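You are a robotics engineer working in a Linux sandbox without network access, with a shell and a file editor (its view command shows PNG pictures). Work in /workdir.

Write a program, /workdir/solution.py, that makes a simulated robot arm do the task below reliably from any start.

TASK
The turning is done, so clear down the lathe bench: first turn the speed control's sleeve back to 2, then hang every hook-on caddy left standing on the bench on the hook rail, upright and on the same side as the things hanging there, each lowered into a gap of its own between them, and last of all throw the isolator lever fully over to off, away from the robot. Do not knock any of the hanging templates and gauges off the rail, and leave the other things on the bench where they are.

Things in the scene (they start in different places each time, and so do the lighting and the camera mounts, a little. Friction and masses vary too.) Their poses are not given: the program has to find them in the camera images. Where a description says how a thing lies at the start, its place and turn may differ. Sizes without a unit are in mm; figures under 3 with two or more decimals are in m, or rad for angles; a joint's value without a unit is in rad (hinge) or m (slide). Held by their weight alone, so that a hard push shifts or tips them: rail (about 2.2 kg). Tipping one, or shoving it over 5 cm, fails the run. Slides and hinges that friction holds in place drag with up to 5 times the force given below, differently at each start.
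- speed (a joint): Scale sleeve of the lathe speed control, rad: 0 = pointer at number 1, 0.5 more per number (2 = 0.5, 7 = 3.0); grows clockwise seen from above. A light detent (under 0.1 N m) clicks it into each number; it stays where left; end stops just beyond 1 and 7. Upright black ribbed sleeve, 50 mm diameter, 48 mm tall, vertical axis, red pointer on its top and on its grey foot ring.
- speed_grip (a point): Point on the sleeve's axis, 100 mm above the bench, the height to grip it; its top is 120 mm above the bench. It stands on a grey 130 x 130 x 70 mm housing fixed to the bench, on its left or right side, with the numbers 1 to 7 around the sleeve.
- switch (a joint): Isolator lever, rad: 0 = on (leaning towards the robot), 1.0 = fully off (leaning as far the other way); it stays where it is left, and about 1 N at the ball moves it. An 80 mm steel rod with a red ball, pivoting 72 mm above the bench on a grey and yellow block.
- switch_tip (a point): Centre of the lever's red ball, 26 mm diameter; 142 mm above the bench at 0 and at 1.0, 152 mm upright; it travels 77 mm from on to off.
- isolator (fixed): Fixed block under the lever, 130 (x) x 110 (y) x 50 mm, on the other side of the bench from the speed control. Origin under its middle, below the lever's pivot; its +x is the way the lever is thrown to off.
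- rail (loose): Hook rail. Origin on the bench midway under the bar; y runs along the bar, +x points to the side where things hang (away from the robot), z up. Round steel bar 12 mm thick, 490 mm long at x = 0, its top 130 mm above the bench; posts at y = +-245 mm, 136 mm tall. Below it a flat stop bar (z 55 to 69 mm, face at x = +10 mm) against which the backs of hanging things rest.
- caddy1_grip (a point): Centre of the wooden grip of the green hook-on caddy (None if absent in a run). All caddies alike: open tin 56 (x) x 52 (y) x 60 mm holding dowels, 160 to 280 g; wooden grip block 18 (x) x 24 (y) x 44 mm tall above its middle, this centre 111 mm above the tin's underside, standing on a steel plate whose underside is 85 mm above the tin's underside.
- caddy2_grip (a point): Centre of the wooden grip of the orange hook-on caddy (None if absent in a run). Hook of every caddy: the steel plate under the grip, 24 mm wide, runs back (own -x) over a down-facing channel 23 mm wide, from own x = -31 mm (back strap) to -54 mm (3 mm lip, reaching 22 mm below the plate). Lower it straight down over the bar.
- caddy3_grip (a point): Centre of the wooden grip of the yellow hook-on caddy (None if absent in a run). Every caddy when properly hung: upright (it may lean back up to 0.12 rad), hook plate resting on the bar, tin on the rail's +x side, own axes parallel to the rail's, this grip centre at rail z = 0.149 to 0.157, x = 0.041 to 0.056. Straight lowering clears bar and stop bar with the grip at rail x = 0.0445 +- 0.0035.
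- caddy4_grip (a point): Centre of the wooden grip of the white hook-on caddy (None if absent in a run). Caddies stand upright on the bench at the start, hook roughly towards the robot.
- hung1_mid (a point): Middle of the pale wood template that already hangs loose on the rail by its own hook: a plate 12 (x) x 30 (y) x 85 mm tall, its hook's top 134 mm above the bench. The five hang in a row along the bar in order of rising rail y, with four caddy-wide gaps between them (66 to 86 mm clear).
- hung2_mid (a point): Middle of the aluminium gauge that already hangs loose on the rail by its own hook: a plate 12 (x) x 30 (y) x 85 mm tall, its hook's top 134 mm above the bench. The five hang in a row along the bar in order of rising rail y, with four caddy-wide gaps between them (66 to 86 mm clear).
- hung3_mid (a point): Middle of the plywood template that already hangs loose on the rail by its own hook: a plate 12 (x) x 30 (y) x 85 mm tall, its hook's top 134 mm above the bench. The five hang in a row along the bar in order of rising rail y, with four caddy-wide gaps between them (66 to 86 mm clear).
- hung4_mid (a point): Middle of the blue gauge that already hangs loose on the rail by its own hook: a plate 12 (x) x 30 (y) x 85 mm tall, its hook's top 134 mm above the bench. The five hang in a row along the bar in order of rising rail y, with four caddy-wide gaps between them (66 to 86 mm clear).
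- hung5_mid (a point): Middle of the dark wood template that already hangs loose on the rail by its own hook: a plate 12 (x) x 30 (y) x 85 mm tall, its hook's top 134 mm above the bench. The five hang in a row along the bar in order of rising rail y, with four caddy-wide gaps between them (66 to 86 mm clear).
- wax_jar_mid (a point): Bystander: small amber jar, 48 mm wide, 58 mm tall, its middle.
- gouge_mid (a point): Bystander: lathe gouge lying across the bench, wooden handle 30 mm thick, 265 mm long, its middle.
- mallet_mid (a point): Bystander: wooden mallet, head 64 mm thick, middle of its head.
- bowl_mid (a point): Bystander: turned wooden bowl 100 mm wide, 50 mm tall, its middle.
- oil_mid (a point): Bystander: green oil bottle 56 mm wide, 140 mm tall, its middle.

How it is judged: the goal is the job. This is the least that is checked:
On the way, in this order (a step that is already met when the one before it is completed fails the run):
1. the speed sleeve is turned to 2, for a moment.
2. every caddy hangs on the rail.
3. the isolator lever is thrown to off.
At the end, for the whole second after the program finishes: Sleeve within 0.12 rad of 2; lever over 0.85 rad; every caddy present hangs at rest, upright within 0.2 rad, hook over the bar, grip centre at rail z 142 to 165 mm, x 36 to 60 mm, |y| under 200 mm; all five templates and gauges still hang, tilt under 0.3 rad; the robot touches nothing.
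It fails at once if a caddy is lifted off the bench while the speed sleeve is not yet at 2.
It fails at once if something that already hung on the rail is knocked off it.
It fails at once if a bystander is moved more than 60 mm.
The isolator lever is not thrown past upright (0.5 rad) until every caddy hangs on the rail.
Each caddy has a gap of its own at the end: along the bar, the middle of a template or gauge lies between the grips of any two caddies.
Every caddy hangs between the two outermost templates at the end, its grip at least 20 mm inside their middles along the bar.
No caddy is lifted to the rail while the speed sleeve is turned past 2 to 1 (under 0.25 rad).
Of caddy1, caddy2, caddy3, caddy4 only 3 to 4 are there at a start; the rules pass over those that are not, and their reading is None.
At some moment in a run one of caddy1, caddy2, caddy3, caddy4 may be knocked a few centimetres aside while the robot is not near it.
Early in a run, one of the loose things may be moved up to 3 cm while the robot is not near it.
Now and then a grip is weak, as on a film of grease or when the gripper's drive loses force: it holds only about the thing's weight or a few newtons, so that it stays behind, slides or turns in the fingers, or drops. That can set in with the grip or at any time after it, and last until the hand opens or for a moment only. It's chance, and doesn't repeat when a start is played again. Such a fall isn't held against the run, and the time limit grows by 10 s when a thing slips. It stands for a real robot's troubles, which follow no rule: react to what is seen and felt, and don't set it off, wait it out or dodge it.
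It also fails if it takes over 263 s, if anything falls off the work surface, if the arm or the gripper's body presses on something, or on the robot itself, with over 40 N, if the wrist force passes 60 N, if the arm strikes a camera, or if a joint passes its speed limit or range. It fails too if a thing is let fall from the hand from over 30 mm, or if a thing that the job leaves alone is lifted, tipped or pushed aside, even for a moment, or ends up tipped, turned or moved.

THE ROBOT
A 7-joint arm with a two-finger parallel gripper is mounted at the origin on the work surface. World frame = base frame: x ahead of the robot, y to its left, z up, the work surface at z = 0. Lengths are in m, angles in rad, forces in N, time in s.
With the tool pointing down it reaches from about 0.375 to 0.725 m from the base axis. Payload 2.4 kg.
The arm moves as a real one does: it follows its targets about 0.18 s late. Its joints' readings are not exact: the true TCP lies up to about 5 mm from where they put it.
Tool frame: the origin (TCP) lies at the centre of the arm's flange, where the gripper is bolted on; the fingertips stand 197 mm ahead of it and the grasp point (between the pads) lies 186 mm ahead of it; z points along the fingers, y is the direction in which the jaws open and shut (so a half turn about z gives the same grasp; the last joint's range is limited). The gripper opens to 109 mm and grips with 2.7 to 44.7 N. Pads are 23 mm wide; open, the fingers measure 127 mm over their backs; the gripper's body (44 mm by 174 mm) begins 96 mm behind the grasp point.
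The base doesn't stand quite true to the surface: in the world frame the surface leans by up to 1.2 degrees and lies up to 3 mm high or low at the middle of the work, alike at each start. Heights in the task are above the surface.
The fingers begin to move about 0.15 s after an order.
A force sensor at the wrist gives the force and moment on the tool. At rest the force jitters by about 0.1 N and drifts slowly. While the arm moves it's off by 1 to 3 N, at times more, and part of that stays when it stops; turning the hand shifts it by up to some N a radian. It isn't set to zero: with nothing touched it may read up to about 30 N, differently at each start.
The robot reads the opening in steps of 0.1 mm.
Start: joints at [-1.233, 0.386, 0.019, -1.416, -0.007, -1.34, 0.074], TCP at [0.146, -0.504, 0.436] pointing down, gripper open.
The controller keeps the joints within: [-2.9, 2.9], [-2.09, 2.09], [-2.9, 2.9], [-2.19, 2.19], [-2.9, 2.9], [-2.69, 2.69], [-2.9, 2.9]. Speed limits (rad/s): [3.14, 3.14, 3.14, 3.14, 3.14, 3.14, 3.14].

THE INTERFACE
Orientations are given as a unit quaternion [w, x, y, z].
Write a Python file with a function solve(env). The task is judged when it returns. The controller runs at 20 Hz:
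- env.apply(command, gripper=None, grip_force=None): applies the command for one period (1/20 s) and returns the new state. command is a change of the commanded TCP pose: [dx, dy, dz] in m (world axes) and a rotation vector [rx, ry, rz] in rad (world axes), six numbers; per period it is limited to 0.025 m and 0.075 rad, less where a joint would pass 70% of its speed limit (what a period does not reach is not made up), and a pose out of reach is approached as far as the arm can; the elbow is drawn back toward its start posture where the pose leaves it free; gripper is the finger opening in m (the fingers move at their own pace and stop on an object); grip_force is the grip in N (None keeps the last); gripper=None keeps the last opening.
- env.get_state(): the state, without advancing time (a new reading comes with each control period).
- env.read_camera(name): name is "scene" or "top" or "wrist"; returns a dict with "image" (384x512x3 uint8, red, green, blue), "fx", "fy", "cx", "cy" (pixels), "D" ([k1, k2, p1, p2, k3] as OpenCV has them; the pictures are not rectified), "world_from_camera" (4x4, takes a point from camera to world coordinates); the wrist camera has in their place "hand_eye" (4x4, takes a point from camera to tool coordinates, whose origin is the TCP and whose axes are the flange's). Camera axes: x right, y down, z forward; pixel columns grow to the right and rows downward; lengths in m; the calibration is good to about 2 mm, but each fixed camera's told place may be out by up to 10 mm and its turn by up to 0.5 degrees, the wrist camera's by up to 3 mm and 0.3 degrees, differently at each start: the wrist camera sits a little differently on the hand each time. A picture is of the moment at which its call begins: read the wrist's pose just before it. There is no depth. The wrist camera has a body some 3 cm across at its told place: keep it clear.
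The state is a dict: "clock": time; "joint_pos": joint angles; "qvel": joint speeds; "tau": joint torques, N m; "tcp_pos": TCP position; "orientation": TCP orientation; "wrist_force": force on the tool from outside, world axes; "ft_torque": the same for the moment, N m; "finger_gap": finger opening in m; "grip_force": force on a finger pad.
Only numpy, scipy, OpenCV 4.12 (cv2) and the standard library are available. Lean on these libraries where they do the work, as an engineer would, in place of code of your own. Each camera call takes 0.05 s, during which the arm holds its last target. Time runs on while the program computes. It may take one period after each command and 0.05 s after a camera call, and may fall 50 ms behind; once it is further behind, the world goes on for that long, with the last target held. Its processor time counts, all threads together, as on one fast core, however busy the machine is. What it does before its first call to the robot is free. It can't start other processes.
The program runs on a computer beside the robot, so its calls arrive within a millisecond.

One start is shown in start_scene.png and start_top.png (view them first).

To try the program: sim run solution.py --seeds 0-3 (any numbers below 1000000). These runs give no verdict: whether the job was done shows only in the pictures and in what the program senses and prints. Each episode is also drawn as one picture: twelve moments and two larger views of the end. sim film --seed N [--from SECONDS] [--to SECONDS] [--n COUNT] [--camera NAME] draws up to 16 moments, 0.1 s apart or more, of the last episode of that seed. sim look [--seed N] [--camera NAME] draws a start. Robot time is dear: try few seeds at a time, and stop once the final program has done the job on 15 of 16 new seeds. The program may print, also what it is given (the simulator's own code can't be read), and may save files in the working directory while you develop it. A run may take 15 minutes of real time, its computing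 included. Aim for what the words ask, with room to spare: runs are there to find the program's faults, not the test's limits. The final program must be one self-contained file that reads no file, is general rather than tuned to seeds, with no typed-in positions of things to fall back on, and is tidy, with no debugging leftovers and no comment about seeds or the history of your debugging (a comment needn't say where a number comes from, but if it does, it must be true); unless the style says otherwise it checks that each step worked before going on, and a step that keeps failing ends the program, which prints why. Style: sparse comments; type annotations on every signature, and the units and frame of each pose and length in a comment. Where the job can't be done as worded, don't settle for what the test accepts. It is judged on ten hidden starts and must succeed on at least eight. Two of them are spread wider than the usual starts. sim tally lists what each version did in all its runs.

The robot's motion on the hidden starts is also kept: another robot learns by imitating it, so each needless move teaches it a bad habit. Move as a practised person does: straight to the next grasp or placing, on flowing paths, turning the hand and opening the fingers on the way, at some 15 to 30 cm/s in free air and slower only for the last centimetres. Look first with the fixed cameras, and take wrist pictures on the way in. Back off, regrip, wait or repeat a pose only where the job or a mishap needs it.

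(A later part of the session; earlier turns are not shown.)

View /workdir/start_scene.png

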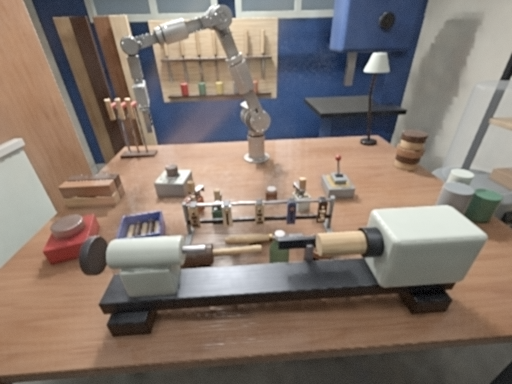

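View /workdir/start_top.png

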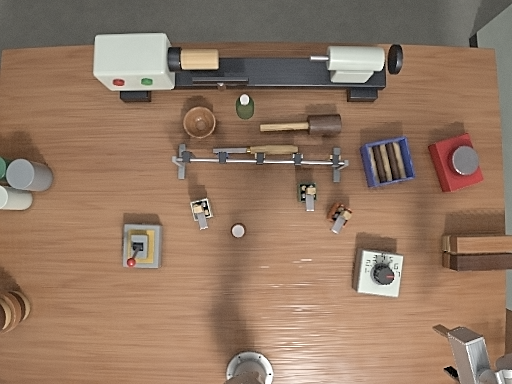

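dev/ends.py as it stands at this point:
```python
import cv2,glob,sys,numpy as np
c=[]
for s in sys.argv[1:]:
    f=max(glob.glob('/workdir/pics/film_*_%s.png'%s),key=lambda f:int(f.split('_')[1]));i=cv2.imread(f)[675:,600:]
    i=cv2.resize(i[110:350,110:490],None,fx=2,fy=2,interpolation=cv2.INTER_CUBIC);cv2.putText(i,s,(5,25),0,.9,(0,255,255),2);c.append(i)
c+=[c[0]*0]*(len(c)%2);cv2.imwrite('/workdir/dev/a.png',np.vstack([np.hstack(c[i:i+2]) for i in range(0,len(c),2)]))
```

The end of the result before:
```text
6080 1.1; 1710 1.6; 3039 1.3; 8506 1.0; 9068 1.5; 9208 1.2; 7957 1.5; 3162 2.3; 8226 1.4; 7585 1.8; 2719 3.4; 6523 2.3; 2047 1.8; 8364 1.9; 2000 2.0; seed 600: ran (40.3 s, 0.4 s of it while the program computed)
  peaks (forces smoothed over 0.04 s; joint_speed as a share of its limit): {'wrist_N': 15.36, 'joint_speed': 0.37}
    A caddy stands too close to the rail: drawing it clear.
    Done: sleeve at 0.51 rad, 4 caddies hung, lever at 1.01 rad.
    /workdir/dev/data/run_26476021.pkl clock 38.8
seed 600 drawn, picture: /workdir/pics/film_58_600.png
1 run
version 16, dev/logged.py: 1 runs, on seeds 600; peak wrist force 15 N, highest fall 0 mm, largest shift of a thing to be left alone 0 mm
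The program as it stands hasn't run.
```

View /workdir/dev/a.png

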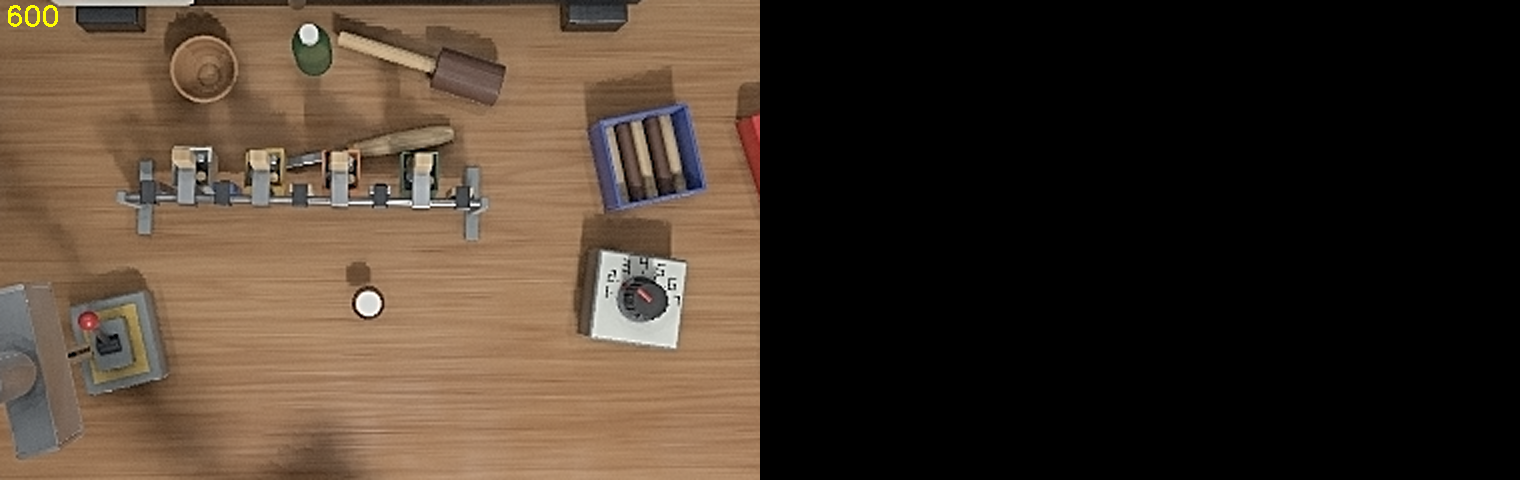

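```bash
cd /workdir; md5sum solution.py; sim run solution.py --seeds 604-607 | grep -v "drawn\|printed"; sim tally | tail -1; python dev/ends.py 604 605 606 607
```

View /workdir/dev/a.png

```text
e0828ca8304d50a1ed0bb2ee779615e2  solution.py
seed 604: ran (35.2 s, 0.2 s of it while the program computed)
  peaks (forces smoothed over 0.04 s; joint_speed as a share of its limit): {'wrist_N': 14.42, 'joint_speed': 0.47}
    The bowl reaches into a gap that is needed: the caddy will touch it.
    Done: sleeve at 0.51 rad, 4 caddies hung, lever at 1.02 rad.
seed 605: ran (33.47 s, 0.23 s of it while the program computed)
  peaks (forces smoothed over 0.04 s; joint_speed as a share of its limit): {'wrist_N': 9.61, 'joint_speed': 0.5}
    At 11.2 s the grip on the caddy gave way: recovering.
    Done: sleeve at 0.51 rad, 3 caddies hung, lever at 1.01 rad.
seed 606: ran (31.87 s, 0.12 s of it while the program computed)
  peaks (forces smoothed over 0.04 s; joint_speed as a share of its limit): {'wrist_N': 12.83, 'joint_speed': 0.38}
    Done: sleeve at 0.50 rad, 3 caddies hung, lever at 1.01 rad.
seed 607: ran (33.15 s, 0.25 s of it while the program computed)
  peaks (forces smoothed over 0.04 s; joint_speed as a share of its limit): {'wrist_N': 15.29, 'joint_speed': 0.42}
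    Done: sleeve at 0.51 rad, 3 caddies hung, lever at 1.01 rad.
4 run
version 17, solution.py as it stands: 4 runs, on seeds 604-607; peak wrist force 15 N, highest fall 0 mm, largest shift of a thing to be left alone 0 mm
```

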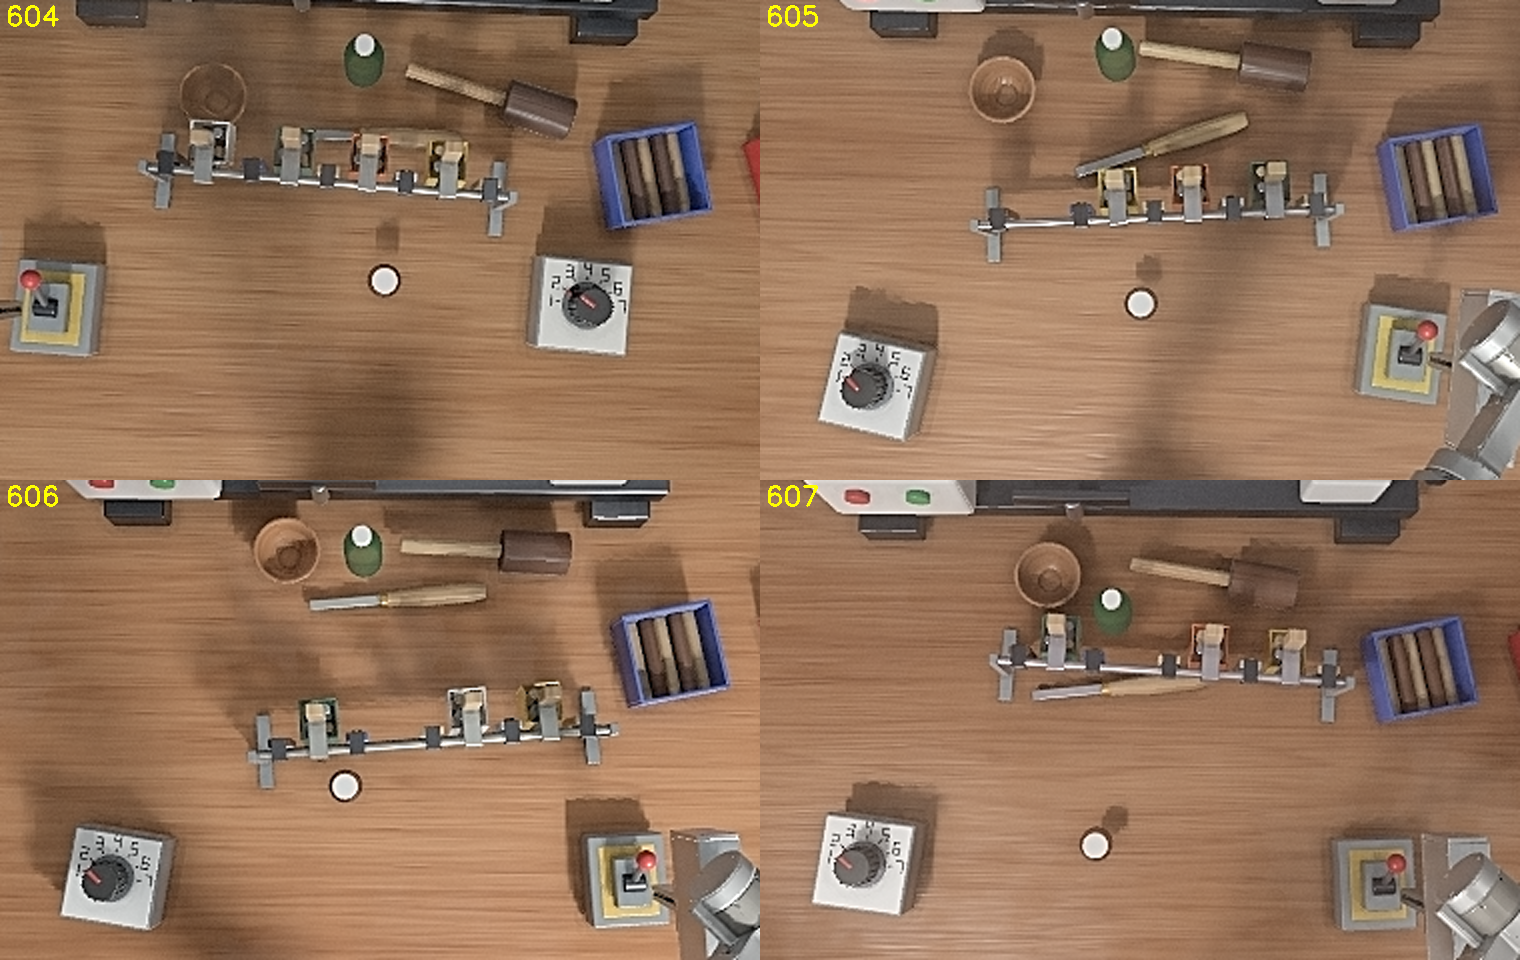

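```bash
cd /workdir; sim run solution.py --seeds 608-611 | grep -v "drawn\|printed"; sim tally | tail -1; python dev/ends.py 608 609 610 611
```

View /workdir/dev/a.png

```text
seed 608: ran (36.76 s, 0.21 s of it while the program computed)
  peaks (forces smoothed over 0.04 s; joint_speed as a share of its limit): {'wrist_N': 14.44, 'joint_speed': 0.39}
    Done: sleeve at 0.50 rad, 4 caddies hung, lever at 1.03 rad.
seed 609: ran (28.78 s, 0.13 s of it while the program computed)
  peaks (forces smoothed over 0.04 s; joint_speed as a share of its limit): {'wrist_N': 13.67, 'joint_speed': 0.36}
    Done: sleeve at 0.50 rad, 3 caddies hung, lever at 1.01 rad.
seed 610: ran (33.26 s, 0.21 s of it while the program computed)
  peaks (forces smoothed over 0.04 s; joint_speed as a share of its limit): {'wrist_N': 13.79, 'joint_speed': 0.39}
    At 23.1 s the grip on the caddy gave way: recovering.
    Done: sleeve at 0.50 rad, 3 caddies hung, lever at 1.01 rad.
seed 611: ran (37.95 s, 0.15 s of it while the program computed)
  peaks (forces smoothed over 0.04 s; joint_speed as a share of its limit): {'wrist_N': 12.83, 'joint_speed': 0.52}
    Done: sleeve at 0.50 rad, 4 caddies hung, lever at 1.01 rad.
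4 run
version 17, solution.py as it stands: 8 runs, on seeds 604-611; peak wrist force 15 N, highest fall 0 mm, largest shift of a thing to be left alone 0 mm
```

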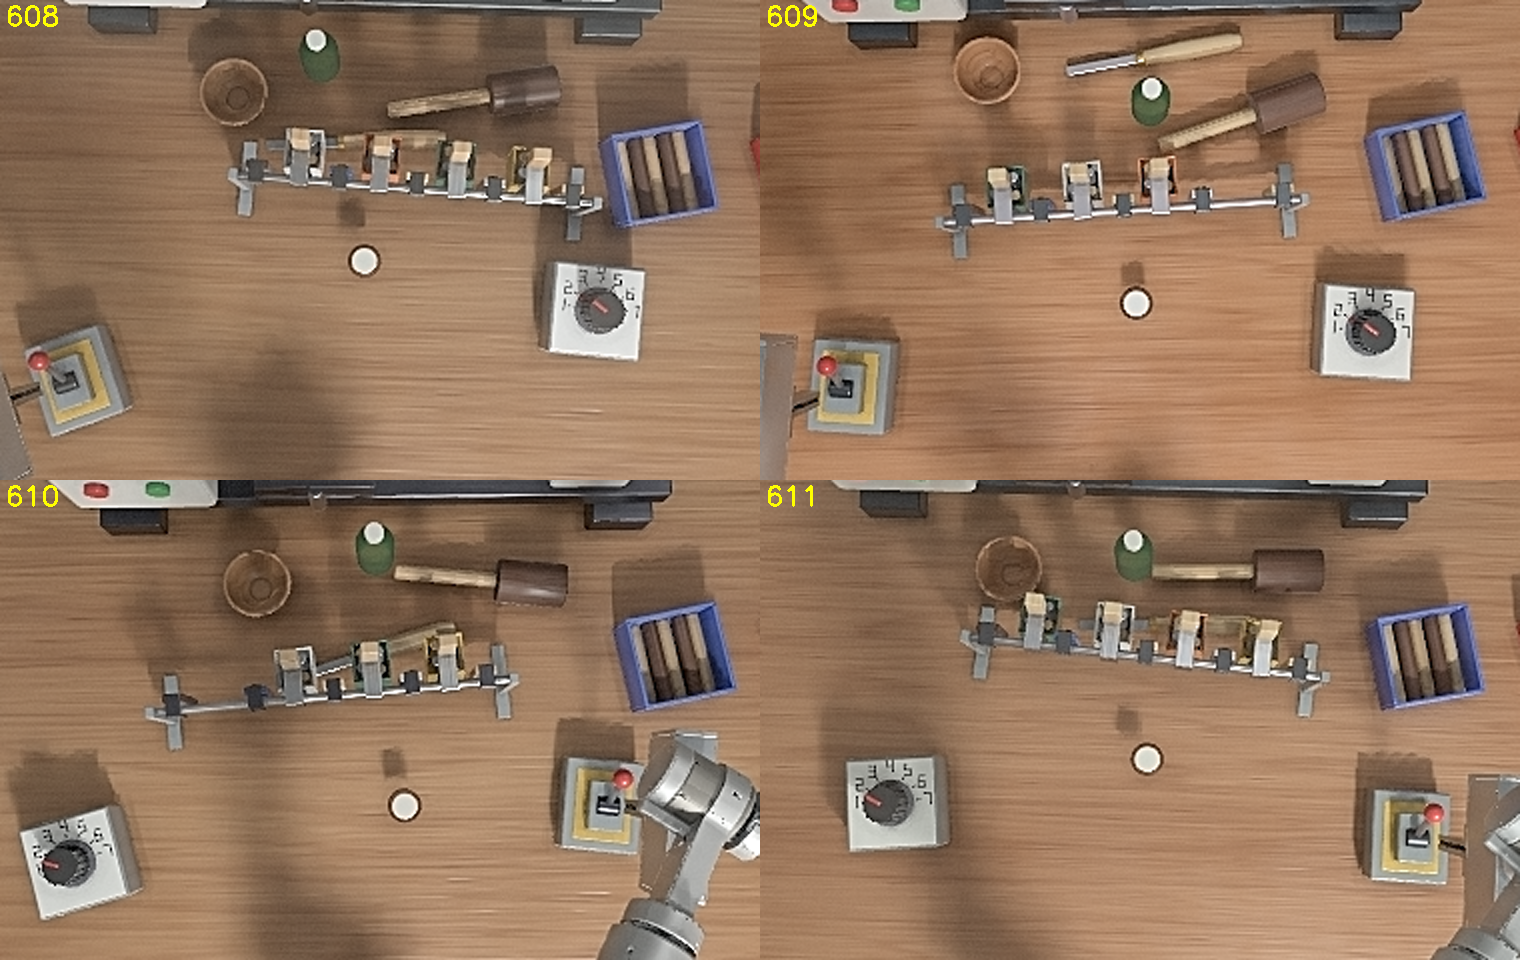

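```bash
cd /workdir; sim run solution.py --seeds 612-615 | grep -v "drawn\|printed"; sim tally | tail -1; python dev/ends.py 612 613 614 615
```

View /workdir/dev/a.png

```text
seed 612: ran (37.33 s, 0.12 s of it while the program computed)
  peaks (forces smoothed over 0.04 s; joint_speed as a share of its limit): {'wrist_N': 15.32, 'joint_speed': 0.37}
    Done: sleeve at 0.50 rad, 4 caddies hung, lever at 1.01 rad.
seed 613: ran (33.87 s, 0.27 s of it while the program computed)
  peaks (forces smoothed over 0.04 s; joint_speed as a share of its limit): {'wrist_N': 15.03, 'joint_speed': 0.42}
    Done: sleeve at 0.50 rad, 3 caddies hung, lever at 1.01 rad.
seed 614: ran (31.89 s, 0.24 s of it while the program computed)
  peaks (forces smoothed over 0.04 s; joint_speed as a share of its limit): {'wrist_N': 16.54, 'joint_speed': 0.42}
    Done: sleeve at 0.50 rad, 3 caddies hung, lever at 1.01 rad.
seed 615: ran (35.75 s, 0.2 s of it while the program computed)
  peaks (forces smoothed over 0.04 s; joint_speed as a share of its limit): {'wrist_N': 13.32, 'joint_speed': 0.42}
    Done: sleeve at 0.51 rad, 4 caddies hung, lever at 1.01 rad.
4 run
version 17, solution.py as it stands: 12 runs, on seeds 604-615; peak wrist force 16 N, highest fall 0 mm, largest shift of a thing to be left alone 0 mm
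```

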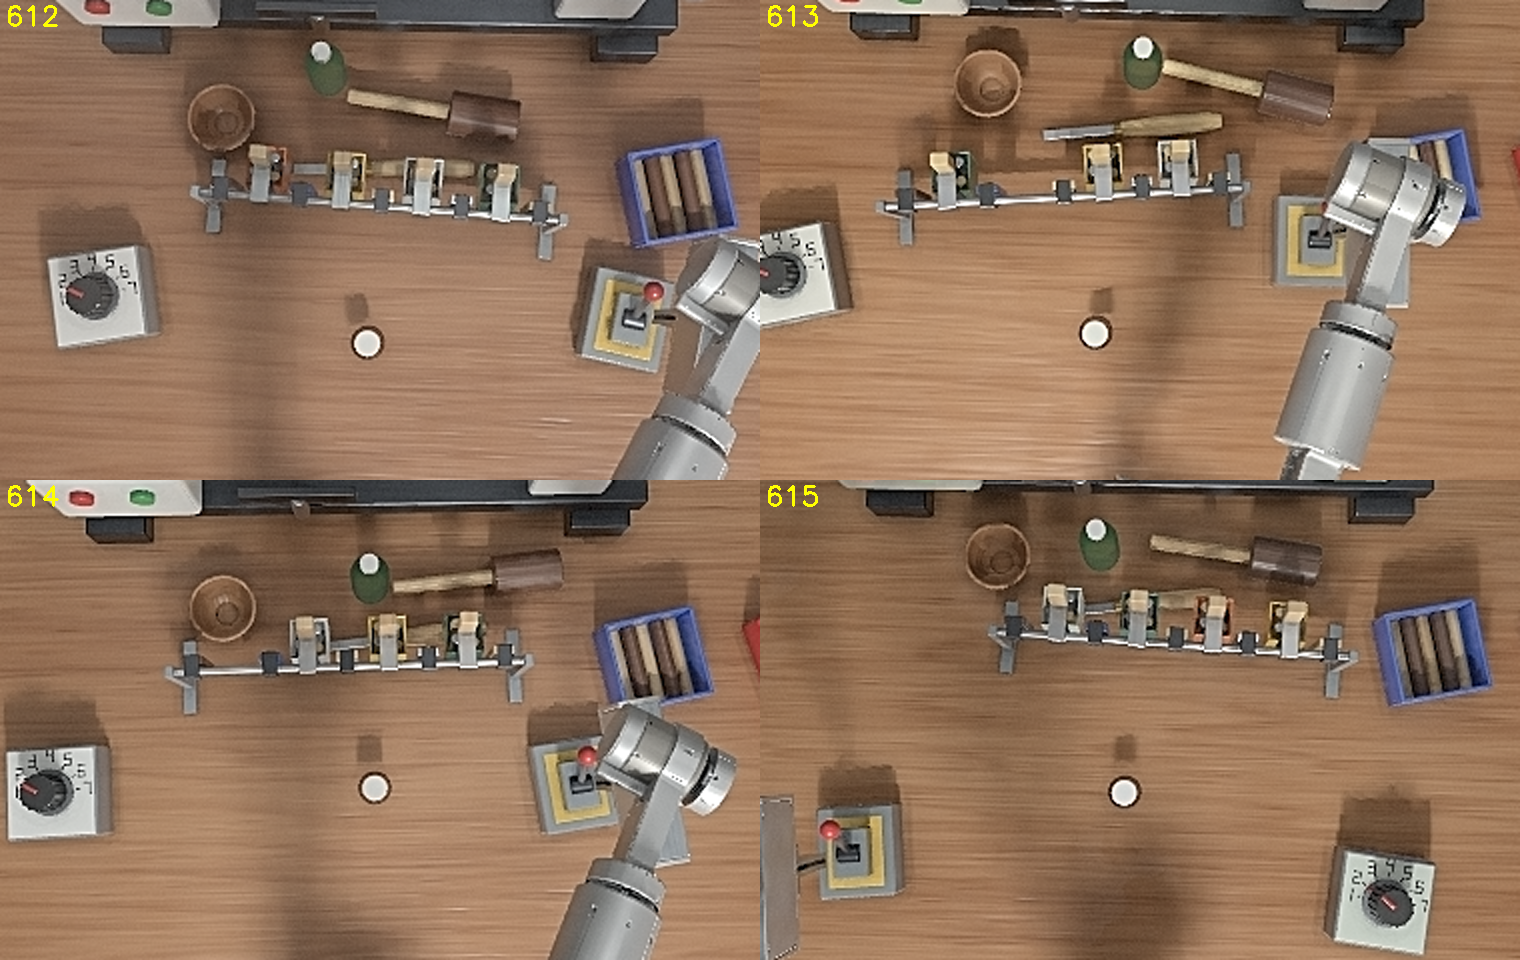

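```bash
cd /workdir; sim run solution.py --seeds 616-619 | grep -v "drawn\|printed"; sim tally | tail -9; python dev/ends.py 616 617 618 619; md5sum solution.py; wc -l solution.py; grep -n -i "dbg\|seed\|debug\|open(\|pickle" solution.py; grep -n "^import\|^from" solution.py; python - <<'E'
import ast,re
src=open('/workdir/solution.py').read();t=ast.parse(src)
for n in ast.walk(t):
    if isinstance(n,ast.FunctionDef):
        if n.returns is None or any(a.annotation is None and a.arg!='self' for a in n.args.args): print('ann',n.name)
        if len(re.findall(r'\b'+n.name+r'\b',src))<2: print('unused',n.name)
    if isinstance(n,(ast.Import,ast.ImportFrom)):
        for a in n.names:
            if len(re.findall(r'\b'+(a.asname or a.name)+r'\b',src))<2: print('unused import',a.name)
E
```

View /workdir/dev/a.png

```text
seed 616: ran (39.62 s, 0.22 s of it while the program computed)
  peaks (forces smoothed over 0.04 s; joint_speed as a share of its limit): {'wrist_N': 14.06, 'joint_speed': 0.46}
    A caddy no longer hangs as it was left: looking at it.
    Done: sleeve at 0.50 rad, 4 caddies hung, lever at 1.01 rad.
seed 617: ran (32.22 s, 0.23 s of it while the program computed)
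  peaks (forces smoothed over 0.04 s; joint_speed as a share of its limit): {'wrist_N': 15.2, 'joint_speed': 0.5}
    Done: sleeve at 0.50 rad, 3 caddies hung, lever at 1.01 rad.
seed 618: ran (34.07 s, 0.32 s of it while the program computed)
  peaks (forces smoothed over 0.04 s; joint_speed as a share of its limit): {'wrist_N': 14.93, 'joint_speed': 0.38}
    At 14.3 s the grip on the caddy gave way: recovering.
    At 22.8 s the caddy left the fingers: recovering.
    Done: sleeve at 0.51 rad, 3 caddies hung, lever at 1.02 rad.
seed 619: ran (37.63 s, 0.23 s of it while the program computed)
  peaks (forces smoothed over 0.04 s; joint_speed as a share of its limit): {'wrist_N': 11.38, 'joint_speed': 0.45}
    Done: sleeve at 0.51 rad, 4 caddies hung, lever at 1.02 rad.
4 run
version 9, dev/logged.py: 1 runs, on seeds 9; peak wrist force 14 N, highest fall 0 mm, largest shift of a thing to be left alone 0 mm
version 10, solution.py: 4 runs, on seeds 200-203; peak wrist force 14 N, highest fall 0 mm, largest shift of a thing to be left alone 0 mm
version 11, dev/logged.py: 3 runs, on seeds 118,150,203; peak wrist force 14 N, highest fall 0 mm, largest shift of a thing to be left alone 6 mm
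version 12, dev/logged.py: 1 runs, on seeds 118; peak wrist force 13 N, highest fall 0 mm, largest shift of a thing to be left alone 8 mm
version 13, solution.py: 8 runs, on seeds 204-211; peak wrist force 15 N, highest fall 0 mm, largest shift of a thing to be left alone 6 mm
version 14, solution.py: 13 runs, on seeds 150,300-311; peak wrist force 36 N, highest fall 1 mm, largest shift of a thing to be left alone 2 mm
version 15, solution.py: 5 runs, on seeds 308,600-603; peak wrist force 62 N, highest fall 0 mm, largest shift of a thing to be left alone 0 mm
version 16, dev/logged.py: 1 runs, on seeds 600; peak wrist force 15 N, highest fall 0 mm, largest shift of a thing to be left alone 0 mm
version 17, solution.py as it stands: 16 runs, on seeds 604-619; peak wrist force 16 N, highest fall 1 mm, largest shift of a thing to be left alone 0 mm
e0828ca8304d50a1ed0bb2ee779615e2  solution.py
1458 solution.py
7:from collections import Counter, deque
8:from dataclasses import dataclass, field, replace
9:from itertools import permutations, product
10:from typing import Any, Callable, NamedTuple, Optional, Sequence
12:import cv2
13:import numpy as np
14:from scipy.linalg import block_diag
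15:from scipy.ndimage import uniform_filter1d
16:from scipy.signal import find_peaks
17:from scipy.spatial.transform import Rotation
```

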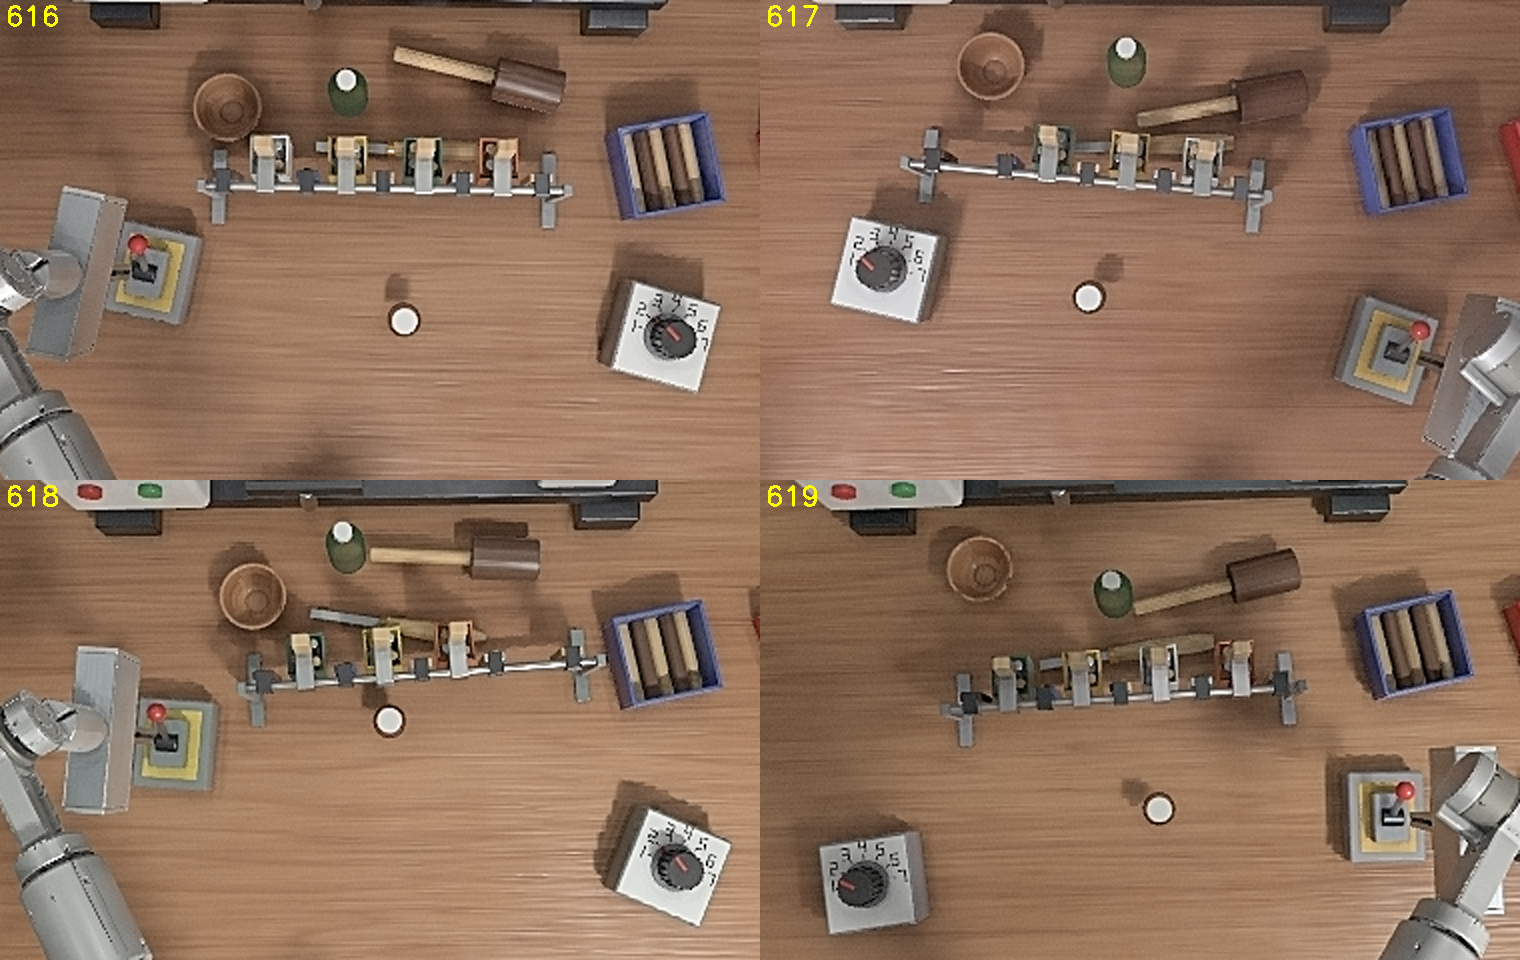

